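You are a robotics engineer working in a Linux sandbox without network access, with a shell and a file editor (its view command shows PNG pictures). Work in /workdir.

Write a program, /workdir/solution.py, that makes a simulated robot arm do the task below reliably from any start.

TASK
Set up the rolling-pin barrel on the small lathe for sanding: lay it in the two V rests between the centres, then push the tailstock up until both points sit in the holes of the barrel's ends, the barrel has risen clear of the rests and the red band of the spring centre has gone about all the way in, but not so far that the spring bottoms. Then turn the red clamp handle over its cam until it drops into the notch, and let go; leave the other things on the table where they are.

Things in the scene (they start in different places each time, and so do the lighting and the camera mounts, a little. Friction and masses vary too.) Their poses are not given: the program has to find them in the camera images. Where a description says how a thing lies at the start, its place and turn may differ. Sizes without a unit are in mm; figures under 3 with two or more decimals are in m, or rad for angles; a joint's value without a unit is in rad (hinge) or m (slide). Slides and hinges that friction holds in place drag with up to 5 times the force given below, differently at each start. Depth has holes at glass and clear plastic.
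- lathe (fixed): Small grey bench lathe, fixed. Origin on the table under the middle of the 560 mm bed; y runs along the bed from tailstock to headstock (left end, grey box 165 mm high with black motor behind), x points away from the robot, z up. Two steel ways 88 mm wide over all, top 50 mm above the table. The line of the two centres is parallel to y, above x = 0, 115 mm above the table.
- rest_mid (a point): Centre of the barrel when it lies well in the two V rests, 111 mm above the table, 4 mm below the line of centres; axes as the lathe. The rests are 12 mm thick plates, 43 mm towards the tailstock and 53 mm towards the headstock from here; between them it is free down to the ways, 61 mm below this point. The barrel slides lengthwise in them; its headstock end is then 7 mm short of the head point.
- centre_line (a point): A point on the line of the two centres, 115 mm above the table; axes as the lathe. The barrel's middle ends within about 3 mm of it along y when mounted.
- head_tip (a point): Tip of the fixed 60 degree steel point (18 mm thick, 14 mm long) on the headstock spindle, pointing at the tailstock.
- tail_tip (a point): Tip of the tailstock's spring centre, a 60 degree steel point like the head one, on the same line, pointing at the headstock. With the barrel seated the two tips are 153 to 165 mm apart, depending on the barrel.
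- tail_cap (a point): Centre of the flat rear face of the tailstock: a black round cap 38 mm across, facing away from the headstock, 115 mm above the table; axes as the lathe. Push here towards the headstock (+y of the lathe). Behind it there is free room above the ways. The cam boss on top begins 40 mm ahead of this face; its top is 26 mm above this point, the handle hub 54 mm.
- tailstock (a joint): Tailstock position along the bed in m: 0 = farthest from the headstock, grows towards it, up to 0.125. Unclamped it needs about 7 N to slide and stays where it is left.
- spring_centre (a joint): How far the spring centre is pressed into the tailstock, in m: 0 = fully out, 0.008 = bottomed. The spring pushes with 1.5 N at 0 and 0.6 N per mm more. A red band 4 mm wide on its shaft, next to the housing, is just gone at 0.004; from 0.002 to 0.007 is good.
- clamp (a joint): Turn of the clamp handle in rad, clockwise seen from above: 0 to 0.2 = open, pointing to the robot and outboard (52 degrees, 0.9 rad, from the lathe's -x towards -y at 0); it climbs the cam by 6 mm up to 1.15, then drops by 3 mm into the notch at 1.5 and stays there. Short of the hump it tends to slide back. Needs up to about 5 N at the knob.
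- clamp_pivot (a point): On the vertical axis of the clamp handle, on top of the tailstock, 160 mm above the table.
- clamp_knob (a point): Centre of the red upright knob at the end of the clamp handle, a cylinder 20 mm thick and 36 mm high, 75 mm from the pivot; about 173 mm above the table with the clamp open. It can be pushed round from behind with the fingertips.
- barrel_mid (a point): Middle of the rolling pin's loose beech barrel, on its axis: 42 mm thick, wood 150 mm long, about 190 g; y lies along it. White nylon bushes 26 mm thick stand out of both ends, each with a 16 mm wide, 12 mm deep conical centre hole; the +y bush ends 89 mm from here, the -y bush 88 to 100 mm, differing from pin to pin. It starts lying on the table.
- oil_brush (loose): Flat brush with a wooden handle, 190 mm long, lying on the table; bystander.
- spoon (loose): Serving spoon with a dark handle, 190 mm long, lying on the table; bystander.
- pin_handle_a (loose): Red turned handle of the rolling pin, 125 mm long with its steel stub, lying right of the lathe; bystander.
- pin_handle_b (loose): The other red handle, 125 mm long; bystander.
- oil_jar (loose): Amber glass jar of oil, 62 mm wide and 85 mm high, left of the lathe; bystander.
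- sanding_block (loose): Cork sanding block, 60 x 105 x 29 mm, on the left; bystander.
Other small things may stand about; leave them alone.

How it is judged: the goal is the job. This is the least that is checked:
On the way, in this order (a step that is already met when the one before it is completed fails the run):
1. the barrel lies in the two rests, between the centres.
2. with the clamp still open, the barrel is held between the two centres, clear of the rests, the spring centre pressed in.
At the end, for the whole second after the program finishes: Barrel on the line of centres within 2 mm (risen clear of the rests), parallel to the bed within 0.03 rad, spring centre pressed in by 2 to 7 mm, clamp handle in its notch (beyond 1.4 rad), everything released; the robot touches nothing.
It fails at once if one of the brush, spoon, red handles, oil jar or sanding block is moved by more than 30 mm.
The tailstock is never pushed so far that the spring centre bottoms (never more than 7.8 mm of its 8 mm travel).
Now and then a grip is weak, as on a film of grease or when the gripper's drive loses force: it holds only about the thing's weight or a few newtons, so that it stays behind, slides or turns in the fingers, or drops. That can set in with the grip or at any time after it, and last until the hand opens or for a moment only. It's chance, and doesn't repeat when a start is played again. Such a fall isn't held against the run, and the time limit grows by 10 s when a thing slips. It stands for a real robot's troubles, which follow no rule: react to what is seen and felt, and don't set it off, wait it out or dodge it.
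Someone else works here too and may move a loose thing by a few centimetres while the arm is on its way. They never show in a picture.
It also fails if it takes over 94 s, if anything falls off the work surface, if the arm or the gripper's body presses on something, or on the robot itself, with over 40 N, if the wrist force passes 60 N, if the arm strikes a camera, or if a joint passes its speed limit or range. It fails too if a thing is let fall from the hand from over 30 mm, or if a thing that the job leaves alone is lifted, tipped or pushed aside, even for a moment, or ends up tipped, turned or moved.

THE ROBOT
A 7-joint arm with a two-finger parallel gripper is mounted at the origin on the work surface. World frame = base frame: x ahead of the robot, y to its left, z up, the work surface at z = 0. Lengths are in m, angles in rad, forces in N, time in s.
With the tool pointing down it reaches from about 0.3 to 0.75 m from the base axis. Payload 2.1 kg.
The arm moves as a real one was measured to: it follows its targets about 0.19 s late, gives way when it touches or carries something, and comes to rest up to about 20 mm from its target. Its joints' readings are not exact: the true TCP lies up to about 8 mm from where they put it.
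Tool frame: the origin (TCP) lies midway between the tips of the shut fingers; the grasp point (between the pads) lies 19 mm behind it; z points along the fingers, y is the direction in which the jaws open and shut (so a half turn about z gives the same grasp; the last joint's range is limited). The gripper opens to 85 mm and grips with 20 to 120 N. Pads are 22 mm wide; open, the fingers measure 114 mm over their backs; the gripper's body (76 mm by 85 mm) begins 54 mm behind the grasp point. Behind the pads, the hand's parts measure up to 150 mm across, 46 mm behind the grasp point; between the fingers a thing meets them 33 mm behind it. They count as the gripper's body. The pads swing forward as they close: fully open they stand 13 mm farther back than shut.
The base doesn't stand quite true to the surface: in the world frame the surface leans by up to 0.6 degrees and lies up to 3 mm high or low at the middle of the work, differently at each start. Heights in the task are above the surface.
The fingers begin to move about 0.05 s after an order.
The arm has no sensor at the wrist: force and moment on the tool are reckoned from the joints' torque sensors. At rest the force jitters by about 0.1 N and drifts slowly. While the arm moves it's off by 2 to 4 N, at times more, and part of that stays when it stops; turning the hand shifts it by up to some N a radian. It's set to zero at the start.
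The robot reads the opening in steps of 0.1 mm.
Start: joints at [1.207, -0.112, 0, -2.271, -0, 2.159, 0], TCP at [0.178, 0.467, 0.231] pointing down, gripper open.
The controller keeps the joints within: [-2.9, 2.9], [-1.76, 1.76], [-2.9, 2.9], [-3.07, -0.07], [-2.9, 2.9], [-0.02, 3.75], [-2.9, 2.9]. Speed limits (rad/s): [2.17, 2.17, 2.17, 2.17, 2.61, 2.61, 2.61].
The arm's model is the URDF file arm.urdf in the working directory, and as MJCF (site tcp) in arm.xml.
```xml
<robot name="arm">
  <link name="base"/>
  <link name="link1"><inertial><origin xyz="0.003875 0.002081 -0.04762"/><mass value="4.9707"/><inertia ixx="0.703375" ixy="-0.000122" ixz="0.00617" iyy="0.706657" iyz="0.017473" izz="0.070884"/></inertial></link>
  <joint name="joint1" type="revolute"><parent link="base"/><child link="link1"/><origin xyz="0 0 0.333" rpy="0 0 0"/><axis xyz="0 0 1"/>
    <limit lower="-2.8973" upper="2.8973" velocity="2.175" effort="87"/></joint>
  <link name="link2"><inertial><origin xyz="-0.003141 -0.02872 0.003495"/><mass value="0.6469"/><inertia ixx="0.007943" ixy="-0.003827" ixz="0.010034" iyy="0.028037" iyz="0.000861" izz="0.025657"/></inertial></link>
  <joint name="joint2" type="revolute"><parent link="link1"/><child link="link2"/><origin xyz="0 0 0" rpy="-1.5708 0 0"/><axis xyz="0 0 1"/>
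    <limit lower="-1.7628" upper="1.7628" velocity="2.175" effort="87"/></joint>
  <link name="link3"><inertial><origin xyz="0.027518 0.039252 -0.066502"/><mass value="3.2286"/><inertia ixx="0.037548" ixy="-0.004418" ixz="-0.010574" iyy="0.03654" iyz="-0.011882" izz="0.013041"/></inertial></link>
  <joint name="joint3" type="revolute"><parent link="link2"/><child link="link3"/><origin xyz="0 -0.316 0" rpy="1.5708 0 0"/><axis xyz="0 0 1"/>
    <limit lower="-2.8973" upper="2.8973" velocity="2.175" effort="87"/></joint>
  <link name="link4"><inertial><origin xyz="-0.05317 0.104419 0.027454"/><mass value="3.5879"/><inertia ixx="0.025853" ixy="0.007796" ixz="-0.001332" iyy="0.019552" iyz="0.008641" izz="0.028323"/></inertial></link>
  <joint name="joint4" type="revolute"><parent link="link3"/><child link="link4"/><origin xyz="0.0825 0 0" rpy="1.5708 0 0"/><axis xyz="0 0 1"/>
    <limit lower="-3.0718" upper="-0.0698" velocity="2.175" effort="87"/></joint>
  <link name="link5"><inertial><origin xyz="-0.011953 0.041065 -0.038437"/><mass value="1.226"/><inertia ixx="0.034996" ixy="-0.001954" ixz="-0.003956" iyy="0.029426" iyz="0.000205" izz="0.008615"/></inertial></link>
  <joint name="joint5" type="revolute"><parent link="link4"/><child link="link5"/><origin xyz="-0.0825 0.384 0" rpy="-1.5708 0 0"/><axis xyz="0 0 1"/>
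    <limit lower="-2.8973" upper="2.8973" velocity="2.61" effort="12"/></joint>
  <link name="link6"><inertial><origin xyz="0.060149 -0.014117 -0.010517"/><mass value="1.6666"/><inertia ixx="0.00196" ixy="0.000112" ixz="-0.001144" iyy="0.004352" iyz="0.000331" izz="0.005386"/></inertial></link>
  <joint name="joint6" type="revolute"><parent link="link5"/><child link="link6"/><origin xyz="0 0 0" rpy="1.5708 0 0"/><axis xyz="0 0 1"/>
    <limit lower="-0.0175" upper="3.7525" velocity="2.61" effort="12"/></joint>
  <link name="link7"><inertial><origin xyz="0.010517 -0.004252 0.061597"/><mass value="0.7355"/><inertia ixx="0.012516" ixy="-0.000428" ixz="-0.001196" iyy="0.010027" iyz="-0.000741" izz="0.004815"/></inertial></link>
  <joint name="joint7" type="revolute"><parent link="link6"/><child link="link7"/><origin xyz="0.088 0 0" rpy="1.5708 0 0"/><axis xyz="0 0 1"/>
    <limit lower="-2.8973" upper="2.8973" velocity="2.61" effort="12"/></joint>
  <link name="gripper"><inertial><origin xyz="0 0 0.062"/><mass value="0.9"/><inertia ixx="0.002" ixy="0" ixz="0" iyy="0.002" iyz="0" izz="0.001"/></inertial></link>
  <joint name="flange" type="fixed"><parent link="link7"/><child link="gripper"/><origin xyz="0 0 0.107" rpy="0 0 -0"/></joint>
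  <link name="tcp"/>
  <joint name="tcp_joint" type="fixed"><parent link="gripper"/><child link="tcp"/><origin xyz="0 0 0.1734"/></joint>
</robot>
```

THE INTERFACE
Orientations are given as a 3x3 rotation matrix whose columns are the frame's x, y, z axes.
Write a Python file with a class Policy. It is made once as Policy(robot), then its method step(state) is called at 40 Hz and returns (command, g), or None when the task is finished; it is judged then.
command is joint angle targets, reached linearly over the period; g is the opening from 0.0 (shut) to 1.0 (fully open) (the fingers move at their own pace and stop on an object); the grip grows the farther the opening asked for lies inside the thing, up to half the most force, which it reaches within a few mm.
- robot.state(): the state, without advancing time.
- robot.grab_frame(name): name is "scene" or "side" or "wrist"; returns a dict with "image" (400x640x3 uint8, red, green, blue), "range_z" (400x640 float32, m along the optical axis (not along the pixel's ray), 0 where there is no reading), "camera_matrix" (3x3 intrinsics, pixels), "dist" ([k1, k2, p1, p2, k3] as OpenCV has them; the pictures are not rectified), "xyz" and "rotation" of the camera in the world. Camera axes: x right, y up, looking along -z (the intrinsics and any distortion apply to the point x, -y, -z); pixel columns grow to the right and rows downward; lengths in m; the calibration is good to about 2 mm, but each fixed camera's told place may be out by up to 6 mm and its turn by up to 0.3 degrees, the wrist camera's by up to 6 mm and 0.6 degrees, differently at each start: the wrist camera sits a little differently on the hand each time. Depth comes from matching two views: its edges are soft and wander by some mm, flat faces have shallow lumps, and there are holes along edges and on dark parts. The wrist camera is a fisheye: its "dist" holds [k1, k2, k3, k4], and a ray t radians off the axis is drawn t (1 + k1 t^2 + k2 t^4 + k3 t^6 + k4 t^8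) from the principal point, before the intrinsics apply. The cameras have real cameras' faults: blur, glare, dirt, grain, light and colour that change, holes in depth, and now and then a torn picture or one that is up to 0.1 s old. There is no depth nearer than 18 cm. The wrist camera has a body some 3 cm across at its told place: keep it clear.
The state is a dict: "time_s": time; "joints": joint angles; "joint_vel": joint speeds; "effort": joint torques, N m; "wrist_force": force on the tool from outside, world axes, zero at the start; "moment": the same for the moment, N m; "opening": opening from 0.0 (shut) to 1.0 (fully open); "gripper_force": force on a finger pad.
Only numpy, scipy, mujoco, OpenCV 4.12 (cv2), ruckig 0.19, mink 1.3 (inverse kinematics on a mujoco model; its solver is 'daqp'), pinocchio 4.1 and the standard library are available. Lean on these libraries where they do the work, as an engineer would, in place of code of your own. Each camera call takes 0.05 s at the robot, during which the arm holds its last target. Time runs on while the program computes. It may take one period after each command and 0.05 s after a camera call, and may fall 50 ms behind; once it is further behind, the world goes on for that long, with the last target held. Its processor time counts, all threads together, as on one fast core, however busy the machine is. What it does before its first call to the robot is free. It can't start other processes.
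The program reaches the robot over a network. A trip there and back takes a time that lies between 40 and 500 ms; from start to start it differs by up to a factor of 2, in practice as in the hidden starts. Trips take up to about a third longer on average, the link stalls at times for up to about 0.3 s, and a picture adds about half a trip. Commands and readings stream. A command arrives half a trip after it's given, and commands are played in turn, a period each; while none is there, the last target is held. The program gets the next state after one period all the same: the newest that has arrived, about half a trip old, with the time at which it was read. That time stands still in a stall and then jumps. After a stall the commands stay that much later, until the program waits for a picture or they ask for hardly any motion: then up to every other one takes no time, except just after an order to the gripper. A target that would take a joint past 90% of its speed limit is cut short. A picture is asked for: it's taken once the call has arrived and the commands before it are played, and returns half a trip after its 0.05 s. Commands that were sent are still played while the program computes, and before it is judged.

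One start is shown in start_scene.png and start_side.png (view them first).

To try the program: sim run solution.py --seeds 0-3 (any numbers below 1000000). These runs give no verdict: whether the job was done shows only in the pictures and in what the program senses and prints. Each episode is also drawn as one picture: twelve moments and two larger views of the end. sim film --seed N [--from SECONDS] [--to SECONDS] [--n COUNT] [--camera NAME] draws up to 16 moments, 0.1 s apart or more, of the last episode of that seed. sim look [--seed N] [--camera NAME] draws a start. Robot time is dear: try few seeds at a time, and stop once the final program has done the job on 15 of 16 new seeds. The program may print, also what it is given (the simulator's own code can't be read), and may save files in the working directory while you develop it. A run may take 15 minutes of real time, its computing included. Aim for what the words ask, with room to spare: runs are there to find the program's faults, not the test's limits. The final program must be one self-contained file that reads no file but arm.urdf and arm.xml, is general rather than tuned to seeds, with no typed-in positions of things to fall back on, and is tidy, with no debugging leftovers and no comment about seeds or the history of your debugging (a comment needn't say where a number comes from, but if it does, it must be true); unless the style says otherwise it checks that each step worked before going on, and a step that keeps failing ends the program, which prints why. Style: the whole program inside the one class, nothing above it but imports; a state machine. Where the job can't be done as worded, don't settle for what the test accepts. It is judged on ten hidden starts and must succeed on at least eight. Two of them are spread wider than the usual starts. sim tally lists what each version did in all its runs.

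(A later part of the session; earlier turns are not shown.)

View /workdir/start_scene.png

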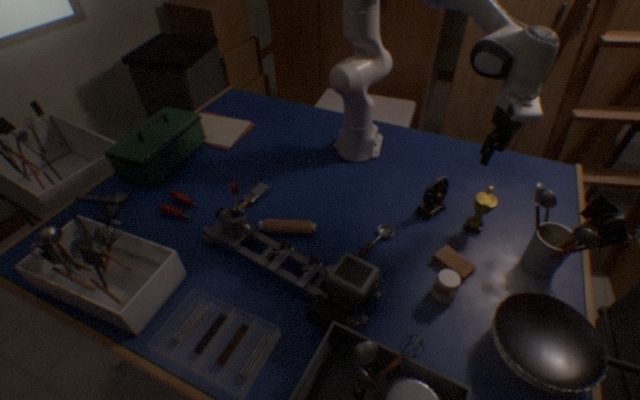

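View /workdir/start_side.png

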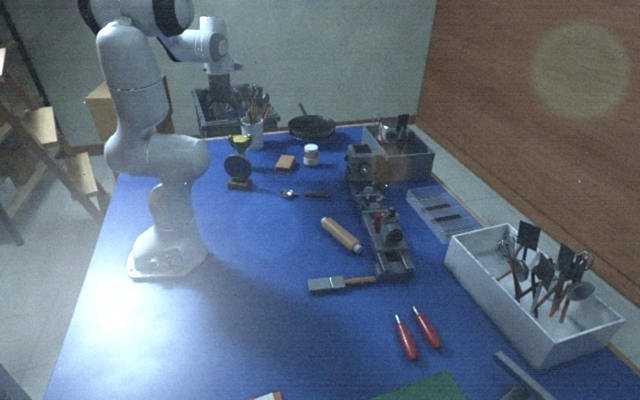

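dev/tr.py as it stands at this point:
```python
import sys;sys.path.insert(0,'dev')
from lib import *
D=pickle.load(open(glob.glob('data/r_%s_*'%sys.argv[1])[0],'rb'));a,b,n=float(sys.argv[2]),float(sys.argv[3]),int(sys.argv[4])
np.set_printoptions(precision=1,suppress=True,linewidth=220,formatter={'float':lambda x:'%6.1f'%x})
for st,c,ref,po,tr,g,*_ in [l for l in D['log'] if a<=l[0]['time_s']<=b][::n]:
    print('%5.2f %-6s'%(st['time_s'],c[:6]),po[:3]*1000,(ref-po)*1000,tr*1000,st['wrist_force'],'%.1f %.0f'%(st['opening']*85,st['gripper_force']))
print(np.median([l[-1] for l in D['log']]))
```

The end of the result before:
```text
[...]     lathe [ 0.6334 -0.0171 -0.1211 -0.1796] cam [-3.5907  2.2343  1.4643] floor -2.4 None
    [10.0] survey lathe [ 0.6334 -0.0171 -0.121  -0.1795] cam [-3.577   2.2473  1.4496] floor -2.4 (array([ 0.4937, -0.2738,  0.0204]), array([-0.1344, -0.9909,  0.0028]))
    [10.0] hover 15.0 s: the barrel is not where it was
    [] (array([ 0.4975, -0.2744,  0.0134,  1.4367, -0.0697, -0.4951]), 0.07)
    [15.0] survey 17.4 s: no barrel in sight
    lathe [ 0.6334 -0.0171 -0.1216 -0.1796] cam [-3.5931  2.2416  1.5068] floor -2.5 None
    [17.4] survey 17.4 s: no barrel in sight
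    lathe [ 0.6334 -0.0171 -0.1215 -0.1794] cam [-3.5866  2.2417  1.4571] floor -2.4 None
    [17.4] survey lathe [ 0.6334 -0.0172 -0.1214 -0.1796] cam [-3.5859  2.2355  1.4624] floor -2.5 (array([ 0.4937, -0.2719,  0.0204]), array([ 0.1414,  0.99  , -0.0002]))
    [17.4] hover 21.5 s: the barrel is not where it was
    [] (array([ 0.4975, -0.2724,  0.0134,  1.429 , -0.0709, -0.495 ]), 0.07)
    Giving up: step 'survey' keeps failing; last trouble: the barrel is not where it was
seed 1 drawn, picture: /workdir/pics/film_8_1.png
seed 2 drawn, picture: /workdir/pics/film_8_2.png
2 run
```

```bash
cd /workdir; ls -la data; python dev/tr.py 9895 4 35 10; python dev/tr.py 9895 36.5 42.5 4; sim film --seed 1 --from 37.5 --to 41.5 --n 12 --camera wrist
```

View /workdir/pics/film_8_2.png

```text
total 287236
drwxr-xr-x 2 agent agent     4096 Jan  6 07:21 .
drwxr-xr-x 5 agent agent     4096 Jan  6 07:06 ..
-rw-r--r-- 1 agent agent  5378069 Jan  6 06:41 c0_0_1261.pkl
-rw-r--r-- 1 agent agent  5378069 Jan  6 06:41 c0_1_1262.pkl
-rw-r--r-- 1 agent agent 20242857 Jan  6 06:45 c1_2843.pkl
-rw-r--r-- 1 agent agent 20242857 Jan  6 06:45 c1_2845.pkl
-rw-r--r-- 1 agent agent  7049159 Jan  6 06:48 fused.pkl
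-rw-r--r-- 1 agent agent 52345673 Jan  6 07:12 r_5822_508.pkl
-rw-r--r-- 1 agent agent 48772835 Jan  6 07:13 r_5823_864.pkl
-rw-r--r-- 1 agent agent 38888105 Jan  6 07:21 r_9895_508.pkl
-rw-r--r-- 1 agent agent 67108864 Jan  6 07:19 r_9896_911.pkl
-rw-r--r-- 1 agent agent 28689773 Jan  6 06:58 res.pkl
 4.01 grasp  [ 504.4  -34.5  142.3] [   3.3    3.1    8.3    1.3    1.2   -4.7] [  -1.6    0.8    1.0   -8.3   -2.1    4.4] [  -2.7    0.0   -0.4] 85.0 0
 4.75 grasp  [ 505.7  -34.1  144.9] [ -23.3   -6.7    5.7    1.4    1.5    0.7] [  -1.1    1.6    3.8   -8.1   -1.6    3.4] [  -1.3    0.5   -0.8] 85.0 0
 5.00 grasp  [ 478.0  -41.1  152.4] [ -19.5   -8.6   -1.8    7.5    2.2    1.8] [  -1.3    1.7    4.2   -6.9   -0.9    4.9] [  -2.1    0.3   -0.1] 85.0 0
 5.25 grasp  [ 454.2  -49.7  159.3] [   4.3    0.0  -17.4    9.3    3.4    7.8] [  -0.7    1.4    2.1   -3.5    0.2    6.3] [  -1.7    2.0    0.4] 85.0 0
 5.50 grasp  [ 456.8  -49.1  144.1] [   1.7   -0.5  -49.7    8.2   -1.1    8.6] [   0.7    1.3    0.4   -0.2    0.7    8.9] [  -1.9   -0.5    2.3] 85.0 0
 5.75 grasp  [ 457.7  -49.1   87.0] [   0.7   -0.5  -14.5    5.9   -3.0   -1.1] [   0.9    1.1    0.3    2.4   -0.1   11.1] [  -0.9   -0.2   -0.1] 85.0 0
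 5.99 grasp  [ 454.6  -48.9   61.1] [   3.9   -0.8   -2.4    3.1   -4.1  -17.3] [   1.9    0.9    2.0    4.2   -1.6    6.6] [  -3.6    0.4    1.0] 85.0 0
 6.24 grasp  [ 459.4  -49.7   58.9] [  -1.0    0.1  -22.7   -1.5    0.3   -0.9] [   2.4    0.8    2.1    4.1   -2.1    3.4] [  -2.7    0.6    1.9] 85.0 0
 6.50 grasp  [ 459.8  -49.6   35.8] [  -1.3   -0.0  -22.1   -2.3    0.4    1.8] [   1.7    0.8    2.2    3.3   -1.9    4.3] [  -1.0   -0.5    1.2] 85.0 0
 6.74 grasp  [ 459.8  -49.5   12.3] [  -1.3   -0.2   -9.8   -2.8   -0.4   -1.8] [   1.4    0.7    2.2    2.3   -1.9    4.1] [  -1.6   -0.3    1.0] 85.0 0
 7.00 grasp  [ 460.4  -49.4    0.6] [  -1.9   -0.2    1.9   -2.7   -1.0   -5.6] [   1.1    0.7    2.1    1.9   -2.0    3.7] [   0.1    0.4    1.5] 82.7 0
 7.25 grasp  [ 460.7  -49.5    0.7] [  -2.2   -0.2    1.8   -2.6   -0.9   -4.8] [   1.1    0.7    2.1    1.9   -2.0    3.7] [  -1.0   -0.2    1.0] 47.6 0
 7.50 grasp  [ 461.2  -49.5    1.3] [  -2.7   -0.1    6.8   -2.6   -0.6   -3.2] [   0.5    0.7    2.4    1.3   -2.1    3.0] [  -2.0    0.4   -0.6] 40.3 61
 7.75 grasp  [ 460.4  -49.5   10.4] [  -1.9   -0.1   43.2   -2.4   -0.7   -6.5] [  -0.5    0.7    2.5    0.4   -2.3    1.9] [  -1.2   -0.4   -4.2] 40.3 61
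 7.99 carry  [ 461.6  -50.1   62.4] [  -3.2    0.4   23.0   -2.3    0.8   -6.5] [  -1.3    0.7    2.6   -0.5   -2.4   -1.8] [  -1.0    0.1   -1.4] 40.3 61
 8.24 carry  [ 458.0  -49.7  102.6] [   0.5    0.0   53.3    0.8    1.0    4.0] [  -2.0    0.9    2.6   -1.0   -1.7   -0.5] [  -2.5    0.6   -4.2] 40.3 61
 8.50 carry  [ 456.1  -49.3  173.5] [   2.3   -0.4   45.6    3.0   -1.8  -11.5] [  -1.0    0.7    2.8   -0.1   -2.1   -3.4] [  -1.7    0.4   -3.7] 40.3 61
 8.75 carry  [ 457.1  -48.9  243.5] [  13.3   11.5  -18.5   54.8    0.1   20.9] [  -0.5    0.6    1.4    1.6   -2.5   -1.4] [  -1.9    0.9    0.2] 40.3 61
 9.00 carry  [ 467.2  -30.5  236.9] [  42.0   37.3  -11.9  265.1   -2.1    4.1] [   0.9   -0.1   -1.6   -2.3   -2.7    4.8] [  -3.5   -2.3   -2.2] 40.3 61
 9.25 carry  [ 513.8   20.6  225.4] [  34.4   30.9   -0.4  303.5   -3.1   -8.0] [   3.1   -1.6   -3.4  -12.0   -3.8    2.9] [  -1.4    0.1   -2.1] 40.3 61
 9.50 carry  [ 558.4   64.2  220.5] [  28.7   32.0    4.5  293.5   -3.9   -2.9] [   3.9   -2.2   -2.3   -6.7   -5.1    1.2] [  -0.1   -0.3   -1.4] 40.3 61
 9.75 carry  [ 596.8  107.1  223.0] [  19.9   21.4    2.0   95.1   -1.3   -3.2] [   3.7   -2.3   -1.0   -4.8   -5.9    0.0] [  -0.5    1.5   -1.2] 40.3 61
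10.00 carry  [ 622.6  136.1  220.8] [  -5.3   -7.0    4.2   -0.8    0.5   -3.4] [   3.7   -2.4   -0.8   -5.2   -6.1   -0.4] [   1.8    2.6   -2.6] 40.3 61
10.25 lay    [ 623.2  131.7  219.6] [  -5.9   -2.6    5.4    4.7    4.5   -7.1] [   3.5   -2.5   -0.6   -5.1   -5.9   -0.7] [   1.5    1.8   -2.6] 40.3 61
10.62 lay    [ 622.9  131.2  219.4] [  -5.8   -0.9  -20.8    5.3    4.7   -7.3] [   1.3   -3.2    0.8   -3.1   -4.2   -3.4] [   2.2    1.8   -1.7] 40.3 61
10.88 lay    [ 619.0  130.5  190.1] [  -2.1    1.2  -41.4    4.8    1.9    5.4] [  -0.4   -3.5    0.6   -1.1   -3.1   -3.2] [   2.0    1.5   -0.9] 40.3 61
11.12 lay    [ 614.1  129.5  135.0] [   2.7    3.4  -14.4    3.5    3.0   -0.7] [   0.0   -2.9    0.6    0.4   -2.2   -2.3] [   1.3    1.7   -2.4] 40.3 61
11.38 lay    [ 614.0  130.2  107.4] [   2.8    2.7   13.1    4.8    1.5   -8.2] [   1.1   -1.8    2.6    2.1   -1.3   -4.4] [   1.4    2.0   -2.5] 40.3 61
11.62 lay    [ 620.2  132.6  117.8] [  -3.5    0.4    2.7    2.5   -1.9    2.4] [   0.5   -1.4    5.1    3.3   -1.7   -4.3] [   1.4    1.2   -3.7] 40.3 61
11.87 lay    [ 618.5  133.0  126.2] [  -1.7   -0.0  -12.4    1.3   -1.5    0.4] [  -0.3   -1.3    4.0    4.0   -2.2   -4.2] [   1.3    0.3   -2.0] 40.3 61
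12.12 lay    [ 615.5  132.6  115.9] [   1.3    0.4  -10.8    1.0   -1.3    0.0] [  -0.2   -1.2    3.2    4.4   -2.7   -4.4] [   1.5    1.8   -1.5] 40.3 61
12.37 lay    [ 615.2  132.6  103.9] [   1.5    0.4   -7.5    0.9   -1.0   -1.5] [   0.4   -1.1    3.2    4.8   -3.1   -4.8] [   0.7    1.4   -1.5] 40.3 61
12.62 lay    [ 616.2  132.6   95.9] [   0.6    0.3   -8.3   -0.3   -0.1   -0.4] [   0.8   -0.9    3.2    5.0   -3.4   -5.2] [   1.0    2.7   -0.3] 40.3 61
12.88 lay    [ 616.1  132.4   91.3] [   0.3    0.0    0.4   -0.3    0.3   -0.4] [   0.5   -1.4    5.1    3.3   -1.7   -4.3] [  -0.7    1.7    1.3] 42.7 0
13.12 lay    [ 616.6  132.5   92.3] [  -0.2   -0.1   -0.6   -0.3   -0.2    1.6] [   0.5   -1.4    5.1    3.3   -1.7   -4.3] [   0.9    1.1    0.5] 72.2 0
13.37 lay    [ 616.6  132.5   92.3] [  -0.2   -0.1   16.5   -0.2   -0.2    1.6] [   0.5   -1.4    4.9    3.2   -1.8   -3.8] [   1.3    1.4    1.0] 72.2 0
13.62 lay    [ 616.3  132.4  114.8] [   0.1   -0.0   63.8   -0.2    1.9   -8.0] [   0.5   -1.4    4.9    3.1   -1.5   -4.7] [   1.5    1.7   -4.2] 72.2 0
13.87 inspec [ 617.9  132.7  196.8] [  -2.0   -6.0   27.1  -69.3    0.9   -2.1] [   0.1   -1.5    5.1    3.1   -0.9   -7.2] [   2.0    2.0   -0.8] 72.2 0
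14.12 inspec [ 614.2  124.8  246.8] [   1.2   -6.8  -19.8 -285.8   -2.4   12.7] [   0.2   -2.3    2.8   -7.4   -1.3   -4.3] [   0.9    2.4    1.6] 72.2 0
14.38 inspec [ 606.9  112.1  235.4] [   7.9   -2.8   -6.3 -284.0    0.7  -11.8] [   2.1   -1.6   -0.2  -12.4   -1.9   -4.2] [   0.2    0.7   -1.0] 72.2 0
14.62 inspec [ 610.8  106.0  233.7] [   3.4   -5.3   -2.4 -291.0   -1.3    0.7] [   4.7   -0.8   -2.1  -16.3   -1.8   -8.1] [  -1.7    0.9   -0.4] 72.2 0
14.87 inspec [ 614.4   98.7  233.2] [  -0.8   -6.6    0.2 -204.6   -2.6   10.2] [   5.0   -0.9   -3.0  -16.5   -2.8   -4.8] [  -2.3    1.4   -0.6] 72.2 0
15.12 inspec [ 614.7   89.8  232.9] [  -1.5   -2.7    2.1    4.5   -1.7    6.3] [   4.8   -1.0   -3.1  -16.9   -3.2   -3.3] [  -3.0    0.7    1.5] 72.2 0
15.89 push   [ 615.0   85.2  232.7] [  -1.6    0.9    2.1   16.5    1.2    5.6] [   4.6   -0.7   -2.8  -13.4   -3.4   -2.5] [  -2.9    1.3   -1.2] 72.2 0
16.14 push   [ 614.7   85.1  232.6] [   4.2  -29.1   -2.3 -164.7   72.5   14.7] [   4.0   -0.6   -2.0   -7.5   -3.1   -0.6] [  -2.7    1.6   -0.5] 39.3 0
16.39 push   [ 622.5   50.2  229.1] [   7.2  -52.9   -7.6 -286.6  121.7   20.1] [   3.6   -2.0   -1.7    5.7   -7.7    0.1] [  -3.2    3.7   -0.2] 1.7 0
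16.64 push   [ 633.6  -24.4  219.2] [   7.0  -37.6   -6.6 -291.0  124.2   21.5] [   3.1   -2.1   -2.0    8.0   -7.1    1.3] [  -3.8    1.3    0.0] 0.0 0
16.89 push   [ 642.6  -83.5  210.4] [   8.6  -36.3   -6.4 -274.8  118.4   19.2] [   3.4   -0.6   -2.1    2.7   -3.0    3.2] [  -4.1    1.8    0.0] 0.0 0
17.13 push   [ 652.5 -135.0  201.4] [   3.5  -10.7   -1.3  -99.4   45.7    8.8] [   3.9    0.1   -2.3   -0.7    0.7    4.3] [  -3.9    2.9    1.4] 0.0 0
17.38 push   [ 658.7 -158.2  188.9] [  -2.7   12.1   -9.5   14.0  -11.0    3.9] [   3.7    2.4   -0.2   -1.8    0.6    6.0] [  -3.3    1.5   -0.4] 0.0 0
17.64 push   [ 665.0 -145.9  170.8] [  -8.9   -0.2  -41.1    5.7    0.0    7.9] [   1.6    4.3   -0.2    1.5   -2.2    7.2] [  -3.4    2.5    2.4] 0.0 0
17.88 push   [ 661.1 -140.0  118.3] [  -5.0   -6.1   -8.7    0.8    4.3    0.2] [  -1.1    2.5   -0.6    2.4   -0.9    9.0] [  -3.1    3.1    0.1] 0.0 0
18.14 push   [ 656.7 -143.1   96.5] [  -0.6   -3.0   13.0    2.4   -0.1   -6.5] [  -1.8    0.7    1.7    2.8   -0.4    6.7] [  -3.0    2.1    0.6] 0.0 0
18.38 push   [ 657.9 -147.8  108.1] [  -1.8    1.7    1.4    2.0    2.9    5.2] [  -2.3    0.7    4.0    4.1    0.6    7.3] [  -3.9    2.5    0.5] 0.0 0
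18.63 push   [ 655.8 -146.4  114.1] [   0.1    1.3   -4.6   -3.3   -2.0   -1.2] [  -2.5    0.7    2.8    3.5    0.6    8.0] [  -2.8    2.0    0.0] 0.0 0
18.89 push   [ 653.9 -137.9  110.9] [   1.3   -1.8   -1.4   -6.7  -14.1  -11.6] [  -2.2    0.7    1.7    1.8   -2.4    5.6] [  -4.0    0.6    1.1] 0.0 0
19.13 push   [ 653.8 -123.6  108.5] [  -0.5   -3.5    1.0  -13.3  -16.5  -17.6] [  -2.1    0.7    1.8   -2.3   -8.9   -0.6] [  -4.5   -9.8    7.5] -0.0 7
19.39 push   [ 653.8 -123.7  109.0] [  -1.1    1.2    0.6    0.8    5.1    7.4] [  -2.5    0.7    2.0   -4.4  -10.3   -2.0] [  -1.1   -5.8   -1.0] -0.0 4
19.64 push   [ 653.7 -123.4  109.1] [  -1.1    1.7    0.5    5.3   10.2   13.3] [  -2.8    0.6    2.2   -2.8   -6.8    2.7] [  -0.8   -9.2   -1.2] -0.0 5
19.89 push   [ 653.5 -122.0  109.0] [  -0.9    1.0    0.5    3.5    6.7    7.7] [  -3.1    0.6    2.4   -1.0   -3.4    7.0] [   0.1  -11.4   -1.3] -0.0 6
20.13 push   [ 652.6 -114.3  108.9] [  -0.8   -1.3    0.6   -2.2   -4.6   -5.6] [  -3.4    0.5    2.6   -0.8   -3.4    7.1] [  -2.4  -10.2    0.4] -0.0 6
20.39 push   [ 650.7 -101.8  108.9] [  -0.5   -3.3    0.6   -4.6  -12.0  -11.8] [  -3.8    0.5    2.8   -2.4   -6.7    3.3] [   0.5  -10.3   -0.8] -0.0 6
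20.64 push   [ 649.0  -89.1  108.9] [  -0.6   -3.3    0.6   -3.4   -8.5   -8.7] [  -4.2    0.4    3.1   -3.9  -10.8   -0.7] [  -0.4  -11.9   -0.1] -0.0 6
20.89 push   [ 647.4  -77.3  109.0] [  -0.7   -3.0    0.6   -1.1   -1.4   -2.0] [  -4.6    0.4    3.3   -4.7  -12.5   -2.6] [   0.5  -11.6   -2.1] -0.0 6
21.13 push   [ 646.0  -67.5  109.0] [  -0.9   -2.1    0.6    1.0    3.0    3.0] [  -5.0    0.3    3.5   -4.7  -12.0   -2.3] [   0.8  -11.8   -2.2] -0.0 7
21.39 push   [ 644.7  -57.8  109.0] [  -1.0   -2.0    0.6    2.0    3.8    5.0] [  -5.4    0.3    3.7   -4.1  -10.7   -0.6] [   0.7  -10.7   -0.9] -0.0 7
21.64 push   [ 643.8  -51.2  109.0] [  -1.2   -0.6    0.6    2.7    7.3    7.5] [  -5.9    0.2    4.0   -3.2   -8.8    1.7] [   1.0  -11.3   -1.1] -0.0 7
21.89 push   [ 643.5  -48.8  109.0] [  -1.4    0.8    0.6    4.0   11.6   11.3] [  -6.4    0.1    4.2   -1.9   -5.0    5.3] [   1.3  -10.6   -1.1] -0.0 7
22.14 push   [ 643.4  -48.2  109.0] [  -1.5    1.6    0.5    4.4   10.9   11.4] [  -6.8    0.1    4.4   -0.3   -0.8    9.6] [   1.6  -11.0   -2.2] -0.0 7
22.39 push   [ 643.3  -47.9  109.0] [  -1.5    1.7    0.5    4.4    9.9   10.9] [  -7.3   -0.0    4.6    1.4    3.2   13.9] [   2.2  -11.0   -2.1] -0.0 7
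22.64 push   [ 643.1  -46.6  109.0] [  -0.6   -4.5    0.6    2.0    3.9    4.7] [  -2.3    0.7    4.0    4.0    0.4    7.1] [   1.3  -10.4   -1.2] -0.0 7
22.89 push   [ 642.7  -51.2  110.1] [   1.6  -12.6   -0.5   -3.8    1.8   -7.0] [  -2.3    0.7    4.0    4.0    0.4    7.1] [  -3.2    4.7    0.4] 0.0 0
23.13 push   [ 643.5  -67.1  112.3] [   0.8    3.3   14.3   -0.4    3.7   -2.5] [  -2.1    1.0    3.4    3.1    1.9    5.2] [  -3.5    2.4    0.2] 0.0 0
23.39 push   [ 643.3  -65.1  131.4] [   1.0    1.3   63.9   -4.2   -3.1   -8.8] [  -1.7    2.2    3.5    2.4    2.2    3.4] [  -3.6    2.5   -3.4] 0.0 0
23.64 inspec [ 645.9  -62.5  212.5] [  -2.2   -0.7   12.5   -3.6    0.7   -3.6] [  -1.9    1.9    3.5    0.3    1.4    0.5] [  -3.3    2.4    1.0] 0.0 0
23.88 inspec [ 643.4  -62.9  242.8] [  -5.7   25.7  -16.2  160.7  -80.4   -4.6] [  -2.3    2.0    1.0   -1.6    4.6    3.1] [  -3.3    1.6    1.5] 0.0 0
24.14 inspec [ 639.7  -35.6  221.2] [  -7.9   29.7    7.3  303.8 -114.5  -12.5] [  -2.9    3.1    0.1  -12.8   11.1    7.0] [  -4.2    1.1    0.2] 0.0 0
24.39 inspec [ 633.6    7.7  227.7] [  -7.7   17.6    2.7  304.0 -113.4  -16.3] [  -4.3    2.4    1.9  -13.1    9.7    5.8] [  -3.5    0.8   -1.6] 0.0 0
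24.64 inspec [ 623.2   37.0  235.5] [  -3.3   19.6   -3.1  295.3 -113.1  -11.7] [  -4.7    1.1    1.0   -3.4    4.7    5.2] [  -2.4    0.4   -0.2] 0.0 0
24.89 inspec [ 614.7   66.8  235.6] [  -0.7   18.1   -1.2  120.1  -75.8  -13.1] [  -3.8    0.8   -0.5    3.9    0.0    5.2] [  -1.6    0.1   -0.9] 0.0 0
25.13 inspec [ 608.9   97.4  234.4] [   3.8  -10.8    0.6  -19.1    1.1   -2.5] [  -3.4    0.7   -0.7    4.7   -1.2    5.0] [  -2.2    1.8    0.3] 0.0 0
25.38 inspec [ 608.8   92.5  234.6] [   3.9   -5.8    0.4  -12.2    2.8   -1.9] [  -3.4    0.7   -0.7    4.7   -1.2    5.0] [  -2.8    0.5   -0.7] 0.0 0
26.12 push   [ 609.2   89.8  234.6] [   4.2   -6.5   -0.3  -42.7   17.3    0.2] [  -2.5   -0.2   -0.5    2.6   -0.4    4.5] [  -1.7    1.2   -0.6] 0.0 0
26.38 push   [ 610.7   85.2  233.9] [   8.5  -28.9   -6.1 -250.5   99.9   12.5] [  -1.3   -1.1   -0.4    5.3   -1.8    3.5] [  -3.6    2.1   -0.3] 0.0 0
26.62 push   [ 618.8   50.4  227.1] [   8.3  -31.6   -8.3 -307.9  125.2   18.5] [  -0.4   -2.3   -0.7   14.4   -6.4    3.1] [  -3.7    1.9   -0.1] 0.0 0
26.80 push   [ 624.6   16.3  220.2] [  10.4  -35.0  -10.2 -428.8  175.9   25.8] [   0.1   -1.9   -1.0   13.0   -5.9    3.3] [  -3.3    0.5    0.6] 0.0 0
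27.12 push   [ 635.5  -25.2  207.1] [   6.6  -26.6   -5.0 -387.5  159.6   26.3] [   0.5   -0.4   -0.7    1.5   -0.2    4.9] [  -3.6    2.0   -0.2] 0.0 0
27.37 push   [ 640.0  -44.0  204.3] [   4.0  -16.6   -4.3 -159.3   72.3    6.4] [   0.5   -0.0   -0.3   -0.8    2.9    4.8] [  -3.6    2.9    0.6] 0.0 0
27.62 push   [ 644.1  -70.9  194.0] [  -0.2   10.4   -2.6   10.5   -7.7    0.3] [   0.8    1.4    0.4   -1.5    3.9    4.5] [  -3.2    1.6    0.4] 0.0 0
27.87 push   [ 646.4  -65.2  193.8] [  -2.4    4.6  -50.1    1.2   -9.9   -3.3] [   0.3    4.1    0.9    1.1    0.3    4.1] [  -3.2    2.4    0.7] 0.0 0
28.12 push   [ 647.7  -58.0  160.7] [  -3.7   -2.6  -50.7   -0.6    7.2    4.6] [  -1.2    4.3    0.9    1.3    0.2    5.1] [  -2.3    2.3    2.5] 0.0 0
28.35 push   [ 644.1  -55.6  110.0] [  -0.1   -4.9   -0.5   -0.3    7.0   -2.9] [  -1.9    2.6    0.9    1.0    3.3    5.3] [  -2.6    2.2    0.6] 0.0 0
28.62 push   [ 643.1  -56.5   98.3] [   0.8   -4.1   11.2    1.8    1.7   -6.2] [  -1.4    1.0    3.6    1.4    4.1    2.6] [  -3.5    2.6    0.1] 0.0 0
28.88 push   [ 645.8  -60.7  106.2] [  -1.8    0.2    3.4   -0.7   -2.2   -1.3] [  -1.6    0.3    6.1    1.7    3.8    1.0] [  -3.5    3.6   -0.8] 0.0 0
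29.12 push   [ 646.8  -62.0  114.2] [  -2.8    1.4   -4.7   -3.9   -2.2    4.0] [  -2.4    0.2    5.6    0.8    2.9    1.7] [  -2.5    3.6   -1.0] 0.0 0
29.38 push   [ 643.7  -60.5  114.9] [   0.2    0.2   -5.3   -3.3   -4.1    0.1] [  -3.0    0.1    3.4   -0.7    2.0    3.0] [  -3.1    2.1    0.9] 0.0 0
29.62 push   [ 640.2  -53.3  112.1] [   3.0   -1.7   -2.5   -8.2  -12.3  -11.8] [  -2.3    0.2    2.0   -2.7   -1.2    0.6] [  -3.2    1.2    0.4] 0.0 0
29.88 push   [ 639.2  -47.7  110.7] [   3.0   -0.2   -1.2  -11.0  -11.5  -15.3] [  -1.2    0.4    1.4   -7.1   -6.2   -5.7] [  -4.6   -3.6    0.9] -0.0 2
30.12 push   [ 639.2  -47.6  110.9] [   2.8    1.1   -1.3   -1.5   -0.3   -2.3] [  -0.1    0.5    1.0   -9.2   -8.5   -8.8] [  -5.6   -5.7    1.9] -0.0 4
30.38 push   [ 639.2  -47.4  110.9] [   2.8    1.3   -1.3    2.4    6.5    3.5] [   1.0    0.7    0.5   -8.8   -6.8   -8.1] [  -4.9   -7.5    1.6] -0.0 5
30.62 push   [ 639.2  -47.3  110.9] [   2.7    1.4   -1.3    2.5    6.6    3.4] [   2.0    0.8   -0.0   -7.8   -4.4   -6.9] [  -5.9   -8.1    2.6] -0.0 5
30.87 push   [ 639.2  -47.2  110.9] [   2.7    1.3   -1.3    0.4    3.2   -1.7] [   3.1    1.0   -0.5   -7.3   -2.5   -6.5] [  -4.5   -9.8    2.4] -0.0 6
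31.12 push   [ 639.2  -47.0  110.9] [   2.7    1.3   -1.3   -1.6    0.3   -6.3] [   4.2    1.1   -1.0   -7.6   -2.0   -8.2] [  -5.3  -11.3    2.6] -0.0 7
31.37 push   [ 639.2  -46.1  110.9] [   2.6    1.0   -1.3   -2.4   -1.7   -7.9] [   5.2    1.3   -1.5   -8.4   -2.4  -11.0] [  -7.3  -12.4    3.6] -0.0 7
31.62 push   [ 639.2  -44.9  110.8] [   2.4    0.8   -1.3   -4.3   -1.5   -9.2] [   6.2    1.4   -2.0   -9.6   -3.0  -14.2] [ -11.8  -13.0    5.5] -0.0 7
31.87 push   [ 639.0  -43.4  110.7] [   2.4    0.7   -1.1   -5.0   -2.8  -10.4] [   7.1    1.6   -2.4  -11.5   -3.7  -17.9] [ -12.3  -13.2    8.7] -0.0 7
32.12 push   [ 638.6  -41.7  110.8] [   2.6    0.7   -1.2   -3.1   -7.2  -10.2] [   8.1    1.7   -2.9  -12.9   -5.8  -21.8] [  -7.9  -13.8    4.6] -0.0 7
32.38 push   [ 638.5  -40.9  110.8] [   2.6    1.0   -1.3   -1.7   -3.8   -5.8] [   9.1    1.8   -3.3  -13.8   -8.0  -24.8] [  -8.2  -13.9    4.7] -0.0 8
32.62 push   [ 638.4  -40.4  110.8] [   3.9   -9.0   -1.3   -1.0   -0.4   -2.4] [  -1.6    0.3    6.2    1.6    3.7    1.0] [  -9.2  -14.7    5.3] -0.0 8
32.88 push   [ 638.2  -42.1  111.9] [   5.4  -15.5   -2.4    0.1   -0.3   -2.3] [  -1.6    0.3    6.2    1.6    3.7    1.0] [  -4.6    2.4    0.5] 0.0 0
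33.12 push   [ 643.0  -57.9  115.6] [   0.6    0.3   -0.4   -0.4    0.5    1.5] [  -1.4    0.3    4.9    1.1    3.9    0.7] [  -3.5    1.8   -0.3] 0.0 0
33.38 push   [ 643.0  -60.8  115.7] [   0.5    3.2   58.3   -0.2   -2.4    1.4] [  -1.2    1.5    4.5    1.6    3.6    1.7] [  -3.7    1.7   -0.6] 0.0 0
33.62 push   [ 644.5  -57.2  161.1] [  -1.0   -0.3   62.0   -4.4   -6.4   -7.5] [  -1.2    2.0    4.3    0.5    1.5    0.2] [  -2.6    2.5   -1.8] 0.0 0
33.88 inspec [ 644.9  -56.6  238.5] [  -4.3    7.0  -12.6   28.9  -13.8   -0.2] [  -1.9    1.6    3.4   -1.5    1.6   -0.1] [  -3.6    2.3    3.0] 0.0 0
34.12 inspec [ 642.2  -55.3  234.6] [  -7.4   35.4   -6.8  296.1 -132.9  -10.0] [  -2.5    2.1    0.4   -1.7    4.4    2.9] [  -3.3   -0.2    0.1] 0.0 0
34.37 inspec [ 639.2  -25.6  220.7] [ -10.1   35.6    8.9  421.0 -155.8  -18.3] [  -3.3    3.3    1.3  -12.6    9.4    5.4] [  -4.0    0.7   -0.5] 0.0 0
34.62 inspec [ 631.7   16.2  230.9] [  -8.4   23.7    0.6  408.2 -150.4  -18.2] [  -4.7    2.1    2.3  -11.7    7.9    4.9] [  -2.8    1.5    0.3] 0.0 0
34.87 inspec [ 621.9   42.9  236.3] [  -4.3   26.9   -2.9  375.9 -155.8  -16.6] [  -4.7    0.2    0.8   -7.9    5.1    5.1] [  -2.8    0.2   -0.9] 0.0 0
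0.001844870999999415
36.52 clamp  [ 600.4   40.8  230.1] [  -6.1  -21.8   -0.9  251.1    0.3   -2.8] [  -1.8   -2.1    0.0   -6.3    1.8    3.0] [  -1.6    0.3    0.1] 50.0 0
36.62 clamp  [ 596.9   25.5  229.7] [  -5.9  -19.9   -1.5  252.4    0.2   -2.5] [  -1.8   -1.7    0.1   -3.0    1.8    2.6] [  -1.6    0.6   -0.5] 50.0 0
36.72 clamp  [ 593.2   12.2  229.2] [  -5.5  -19.9   -2.0  233.7    0.1   -2.4] [  -1.8   -1.2    0.1    0.1    1.8    2.3] [  -0.8    0.9    1.2] 50.0 0
36.82 clamp  [ 589.4   -0.2  228.4] [  -4.9  -20.2   -2.2  170.1   -0.0   -2.4] [  -1.7   -0.9   -0.0    2.7    1.8    1.9] [  -0.7    1.0    0.4] 50.0 0
36.92 clamp  [ 585.6  -12.5  227.4] [  -4.1  -13.7   -2.2   78.8   -0.1   -2.7] [  -1.6   -0.6   -0.1    4.4    1.8    1.5] [   1.2    0.5    0.4] 50.0 0
37.02 clamp  [ 582.0  -24.7  226.3] [  -0.8   -1.8   -1.3   12.6   -0.2   -3.0] [  -1.4   -0.5   -0.2    4.9    1.8    1.1] [   1.5    0.5   -0.6] 50.0 0
37.12 clamp  [ 579.0  -32.8  225.1] [   2.2    6.3   -3.4   -4.9   -0.3   -3.2] [  -1.2    0.0   -0.2    4.7    1.8    0.6] [   1.0    0.0   -0.9] 50.0 0
37.22 clamp  [ 578.0  -33.7  224.6] [   3.2    7.2  -13.5   -4.7   -0.3   -3.0] [  -0.8    1.1   -0.2    4.0    1.7    0.1] [   0.4    0.4   -0.3] 50.0 0
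37.31 clamp  [ 578.3  -31.6  223.2] [   2.9    5.1  -24.1   -8.2   -0.6   -0.5] [  -0.3    2.0   -0.2    3.0    1.6   -0.1] [   0.9    0.4    1.4] 50.0 0
37.41 clamp  [ 579.2  -28.5  216.1] [   2.0    2.0  -29.0   -7.9   -0.4    3.5] [   0.0    2.5   -0.3    1.7    1.6    0.2] [  -0.1    1.0    2.1] 50.0 0
37.52 clamp  [ 579.8  -25.0  201.8] [   1.4   -1.5  -26.6   -6.1   -0.4    3.6] [   0.3    2.4   -0.3    0.7    1.5    0.8] [   0.8    0.5    2.0] 50.0 0
37.62 clamp  [ 580.2  -23.3  186.5] [   1.0   -3.2  -21.3   -5.0   -0.5    1.0] [   0.4    2.0   -0.4   -0.1    1.5    1.1] [   1.3    1.1    0.0] 50.0 0
37.72 clamp  [ 580.6  -23.1  172.2] [   0.6   -3.4   -9.2   -4.1   -0.6   -1.6] [   0.6    1.5   -0.3   -0.8    1.4    1.0] [   0.2   -0.1    1.1] 50.0 0
37.82 clamp  [ 581.0  -23.1  160.4] [   0.1   -3.2    2.6   -4.6   -0.7   -4.2] [   0.6    1.0   -0.1   -1.3    1.3    0.6] [  -0.4    1.1   -0.1] 50.0 0
37.91 clamp  [ 581.1  -23.2  155.2] [  -1.2   -2.1    7.8  -24.1   -0.8   -6.9] [   0.6    0.5    0.8   -1.9    1.2   -0.3] [   0.8    1.7    0.2] 50.0 0
38.02 clamp  [ 581.3  -23.7  155.2] [  -3.3    0.4    7.8  -67.3   -0.8   -6.2] [   0.5    0.2    2.0   -3.1    1.0   -1.4] [   0.4    0.8    0.4] 50.0 0
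38.11 clamp  [ 581.8  -23.8  157.8] [  -6.3    3.1    5.2 -106.0   -0.6   -2.0] [   0.3   -0.1    3.0   -3.2    0.9   -2.0] [   0.9    0.0   -0.7] 50.0 0
38.22 clamp  [ 580.9  -23.5  162.2] [  -8.0    5.9    0.8 -116.2   -0.4    3.8] [  -0.1   -0.2    3.3   -2.5    0.9   -1.7] [   1.4   -0.2   -1.1] 50.0 0
38.31 clamp  [ 578.4  -22.0  165.2] [  -8.3    8.0   -2.2 -123.1   -0.3    6.5] [  -0.5   -0.1    3.2   -0.2    0.8   -0.8] [   0.5   -1.2   -1.4] 50.0 0
38.42 clamp  [ 574.3  -18.6  167.0] [  -6.8    8.4   -4.0 -115.4   -0.3    6.2] [  -0.8    0.1    2.6    1.4    0.8    0.1] [   0.8   -1.0   -0.2] 50.0 0
38.52 clamp  [ 570.2  -14.4  167.3] [  -5.0    8.2   -4.3 -114.0   -0.4    3.6] [  -0.9    0.2    2.0    2.8    0.8    0.9] [  -0.4    0.0    0.7] 50.0 0
38.61 clamp  [ 567.5  -10.7  167.2] [  -4.4    8.6   -4.2 -117.7   -0.4    3.0] [  -0.8    0.2    1.4    4.0    0.7    1.3] [   1.1   -1.5    0.9] 50.0 1
38.72 clamp  [ 565.5   -7.2  167.2] [  -4.4    9.4   -4.2 -112.4   -0.1    4.5] [  -0.8    0.3    0.7    5.2    0.6    1.8] [   0.7   -1.9    2.2] 50.0 1
38.82 clamp  [ 564.4   -4.2  167.6] [  -4.9   10.7   -4.6 -112.6    0.1    6.5] [  -1.0    0.5    0.1    6.7    0.6    2.7] [   0.1   -2.2    2.1] 50.0 1
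38.91 clamp  [ 563.1   -1.1  167.8] [  -4.9   11.9   -4.8 -118.1    0.4    7.1] [  -1.2    0.8   -0.6    9.6    0.7    3.8] [   0.1   -3.1    2.5] 50.0 1
39.01 clamp  [ 561.3    3.1  167.7] [  -4.3   12.2   -4.7 -119.6    0.5    6.6] [  -1.4    1.1   -1.3   12.2    0.8    4.8] [  -1.3   -3.0    2.6] 50.0 1
39.12 clamp  [ 559.8    7.4  167.7] [  -3.7   12.3   -4.7 -117.5    1.4    6.6] [  -1.6    1.4   -2.0   15.0    0.9    5.8] [  -0.8   -3.3    3.9] 50.0 2
39.22 clamp  [ 558.8   11.1  168.1] [  -3.3   13.2   -5.1 -119.6    1.7    7.1] [  -1.8    1.9   -2.8   17.4    1.2    6.8] [  -1.2   -4.7    3.2] 50.0 2
39.32 clamp  [ 557.7   15.5  167.9] [  -2.5   13.4   -4.9 -122.3    1.7    6.5] [  -2.0    2.2   -3.5   21.5    1.4    7.8] [  -0.5   -3.6    2.5] 50.0 1
39.42 clamp  [ 556.7   20.4  167.4] [  -1.7   13.1   -4.4 -125.0    1.7    5.4] [  -2.1    2.5   -4.2   25.2    1.7    8.7] [  -2.8   -5.5    4.2] 50.0 2
39.51 clamp  [ 556.5   23.9  167.3] [  -1.3   14.1   -4.3 -133.0    1.6    5.2] [  -2.3    2.8   -4.9   28.0    1.9    9.5] [  -1.4   -5.5    5.1] 50.0 2
39.62 clamp  [ 556.2   28.3  167.0] [  -0.7   14.2   -4.0 -132.0    1.6    4.8] [  -2.5    3.3   -5.5   30.6    2.2   10.2] [  -1.5   -4.6    4.6] 50.0 2
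39.72 clamp  [ 555.9   33.5  166.0] [   0.4   13.5   -3.0 -135.3    1.7    3.7] [  -2.6    3.6   -6.0   32.9    2.4   10.8] [  -2.9   -4.4    5.1] 50.0 3
39.82 clamp  [ 556.4   37.3  166.1] [   0.8   14.2   -3.1 -136.5    1.6    4.3] [  -2.8    4.0   -6.5   35.0    2.7   11.4] [  -4.1   -6.2    5.4] 50.0 3
39.85 clamp  [ 556.6   38.3  166.2] [   1.9   17.5   -3.2 -176.9    1.5    4.7] [  -2.9    4.2   -6.7   36.6    2.8   11.8] [  -4.9   -6.5    5.2] 50.0 3
40.01 clamp  [ 557.6   45.3  165.5] [   2.4   14.7   -2.5 -148.5    1.4    4.6] [  -3.0    4.6   -7.0   38.8    2.9   12.3] [  -3.4   -4.7    3.7] 50.0 2
40.12 clamp  [ 557.9   50.3  164.1] [   3.9   13.9   -1.1 -175.2    1.3    2.9] [  -3.1    4.8   -7.3   40.1    3.1   12.8] [  -3.5   -2.0    3.5] 50.0 1
40.22 clamp  [ 558.1   55.7  162.2] [   5.8   12.6    0.8 -191.4   -0.9   -1.1] [  -3.2    4.8   -7.3   40.2    3.1   12.9] [  -4.1   -0.8    1.9] 50.0 1
40.31 clamp  [ 558.7   61.2  160.3] [   7.4   10.9    2.7 -204.2   -2.1   -4.5] [  -3.1    4.6   -7.0   39.3    2.9   12.4] [  -2.7   -0.9   -0.0] 50.0 0
40.42 clamp  [ 559.6   68.9  157.7] [   9.0    7.0    5.3 -190.6   -4.8   -8.6] [  -2.8    4.1   -6.4   36.6    2.3   11.4] [  -3.2    0.6    0.3] 50.0 0
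40.52 clamp  [ 561.1   74.9  156.1] [   9.1    3.3    6.9 -144.2   -5.0  -10.6] [  -2.4    3.2   -5.4   32.5    1.6    9.9] [  -3.2    1.1   -0.4] 50.0 0
40.62 clamp  [ 563.5   79.1  155.7] [   6.8   -0.8    7.3  -84.7   -4.9  -10.9] [  -2.0    2.1   -4.3   28.6    0.8    8.3] [  -3.6   -0.1    0.1] 50.0 1
40.72 clamp  [ 565.3   80.9  155.7] [   5.0   -2.7    7.3  -40.4   -4.5  -13.3] [  -1.5    1.3   -3.2   24.2    0.1    6.5] [  -5.5   -1.4   -0.6] 50.0 2
40.82 clamp  [ 565.6   80.6  155.8] [   4.7   -2.3    7.2  -28.8   -1.7  -17.2] [  -1.0    0.7   -2.1   20.3   -0.3    4.1] [  -4.8    0.6   -1.7] 50.0 0
40.92 clamp  [ 566.2   80.2  156.4] [   4.0   -1.9    6.6  -27.4    0.2  -15.6] [  -0.5    0.2   -1.1   17.0   -0.4    1.6] [  -3.6    1.0   -0.8] 50.0 0
41.01 clamp  [ 567.1   79.7  157.8] [   3.2   -1.5    5.2  -24.8    0.7  -12.7] [  -0.0   -0.1   -0.2   13.2   -0.3   -0.4] [  -3.9    1.4   -0.9] 50.0 0
41.12 clamp  [ 568.5   79.1  160.5] [   1.8   -0.8    2.5  -21.4    0.5   -7.7] [   0.3   -0.2    0.3    9.9   -0.2   -1.9] [  -3.6    1.8   -0.2] 50.0 0
41.21 clamp  [ 569.2   78.6  162.6] [   1.1   -0.4    0.4  -18.6    0.2   -4.1] [   0.5   -0.3    0.5    6.9   -0.1   -2.7] [  -3.7    1.1    0.2] 50.0 0
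41.32 clamp  [ 569.7   78.3  164.3] [   0.2   -0.5   -1.3   -8.0   -0.1   -1.1] [   0.6   -0.3    0.4    4.5   -0.2   -3.0] [  -4.0    2.5   -0.1] 50.0 0
41.42 clamp  [ 570.2   78.2  165.0] [  -1.9   -3.0   -2.0   37.0   -0.3    0.8] [   0.7   -0.3    0.1    3.0   -0.2   -3.0] [  -5.0    1.5    0.1] 50.0 0
41.51 clamp  [ 570.7   78.1  165.2] [  -5.1   -7.1   -2.2  103.7   -0.3    2.7] [   0.6   -0.4   -0.2    2.5   -0.2   -2.6] [  -5.3    1.8    0.1] 50.0 0
41.62 clamp  [ 571.1   77.7  165.3] [  -7.5   -9.7   -2.3  146.4    1.0    4.4] [   0.4   -0.4   -0.6    1.9   -0.2   -2.1] [  -4.7    2.2    0.3] 50.0 0
41.72 clamp  [ 570.1   76.0  164.2] [  -6.8   -8.6   -1.2  108.1    1.5    5.4] [   0.2   -0.5   -0.8    0.6    0.0   -1.3] [  -3.0    2.0    0.4] 50.0 0
41.81 clamp  [ 567.5   72.2  162.9] [  -4.3   -4.8    0.1   47.9    1.7    4.6] [  -0.1   -0.6   -0.9   -1.4    0.3   -0.6] [  -3.4    1.0    0.0] 50.0 0
41.91 clamp  [ 564.9   67.4  162.2] [  -1.6   -0.1    1.5    5.5    1.8    3.6] [  -0.3   -0.7   -0.8   -2.5    0.5    0.0] [  -3.1    2.6    0.2] 50.0 0
42.01 clamp  [ 563.6   64.9  162.5] [  -0.3    2.4    9.2   -0.1    1.9    3.2] [  -0.4   -0.4   -0.7   -2.5    0.8    0.5] [  -2.3    2.7    0.5] 50.0 0
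42.11 clamp  [ 563.4   64.7  163.0] [  -0.1    2.6   26.8    0.3    1.8    3.8] [  -0.5    0.0   -0.7   -2.4    1.1    1.0] [  -2.5    2.4    0.4] 50.0 0
42.22 clamp  [ 563.3   64.7  163.6] [  -0.0    2.6   46.3    0.2    1.8    4.0] [  -0.5    0.4   -0.7   -2.4    1.3    1.7] [  -3.0    1.8   -0.4] 50.0 0
42.32 clamp  [ 562.1   64.5  168.7] [   1.1    2.8   53.7    0.3    2.5   -2.1] [  -0.4    0.8   -0.7   -2.4    1.7    1.8] [  -2.8    1.5   -2.2] 50.0 0
42.41 clamp  [ 562.6   64.6  182.9] [   0.7    2.8   42.1    0.5    3.0   -6.9] [  -0.2    1.2   -0.6   -2.3    2.1    0.9] [  -3.5    0.8   -2.2] 50.0 0
0.001844870999999415
picture: /workdir/pics/part_0_1.png
```

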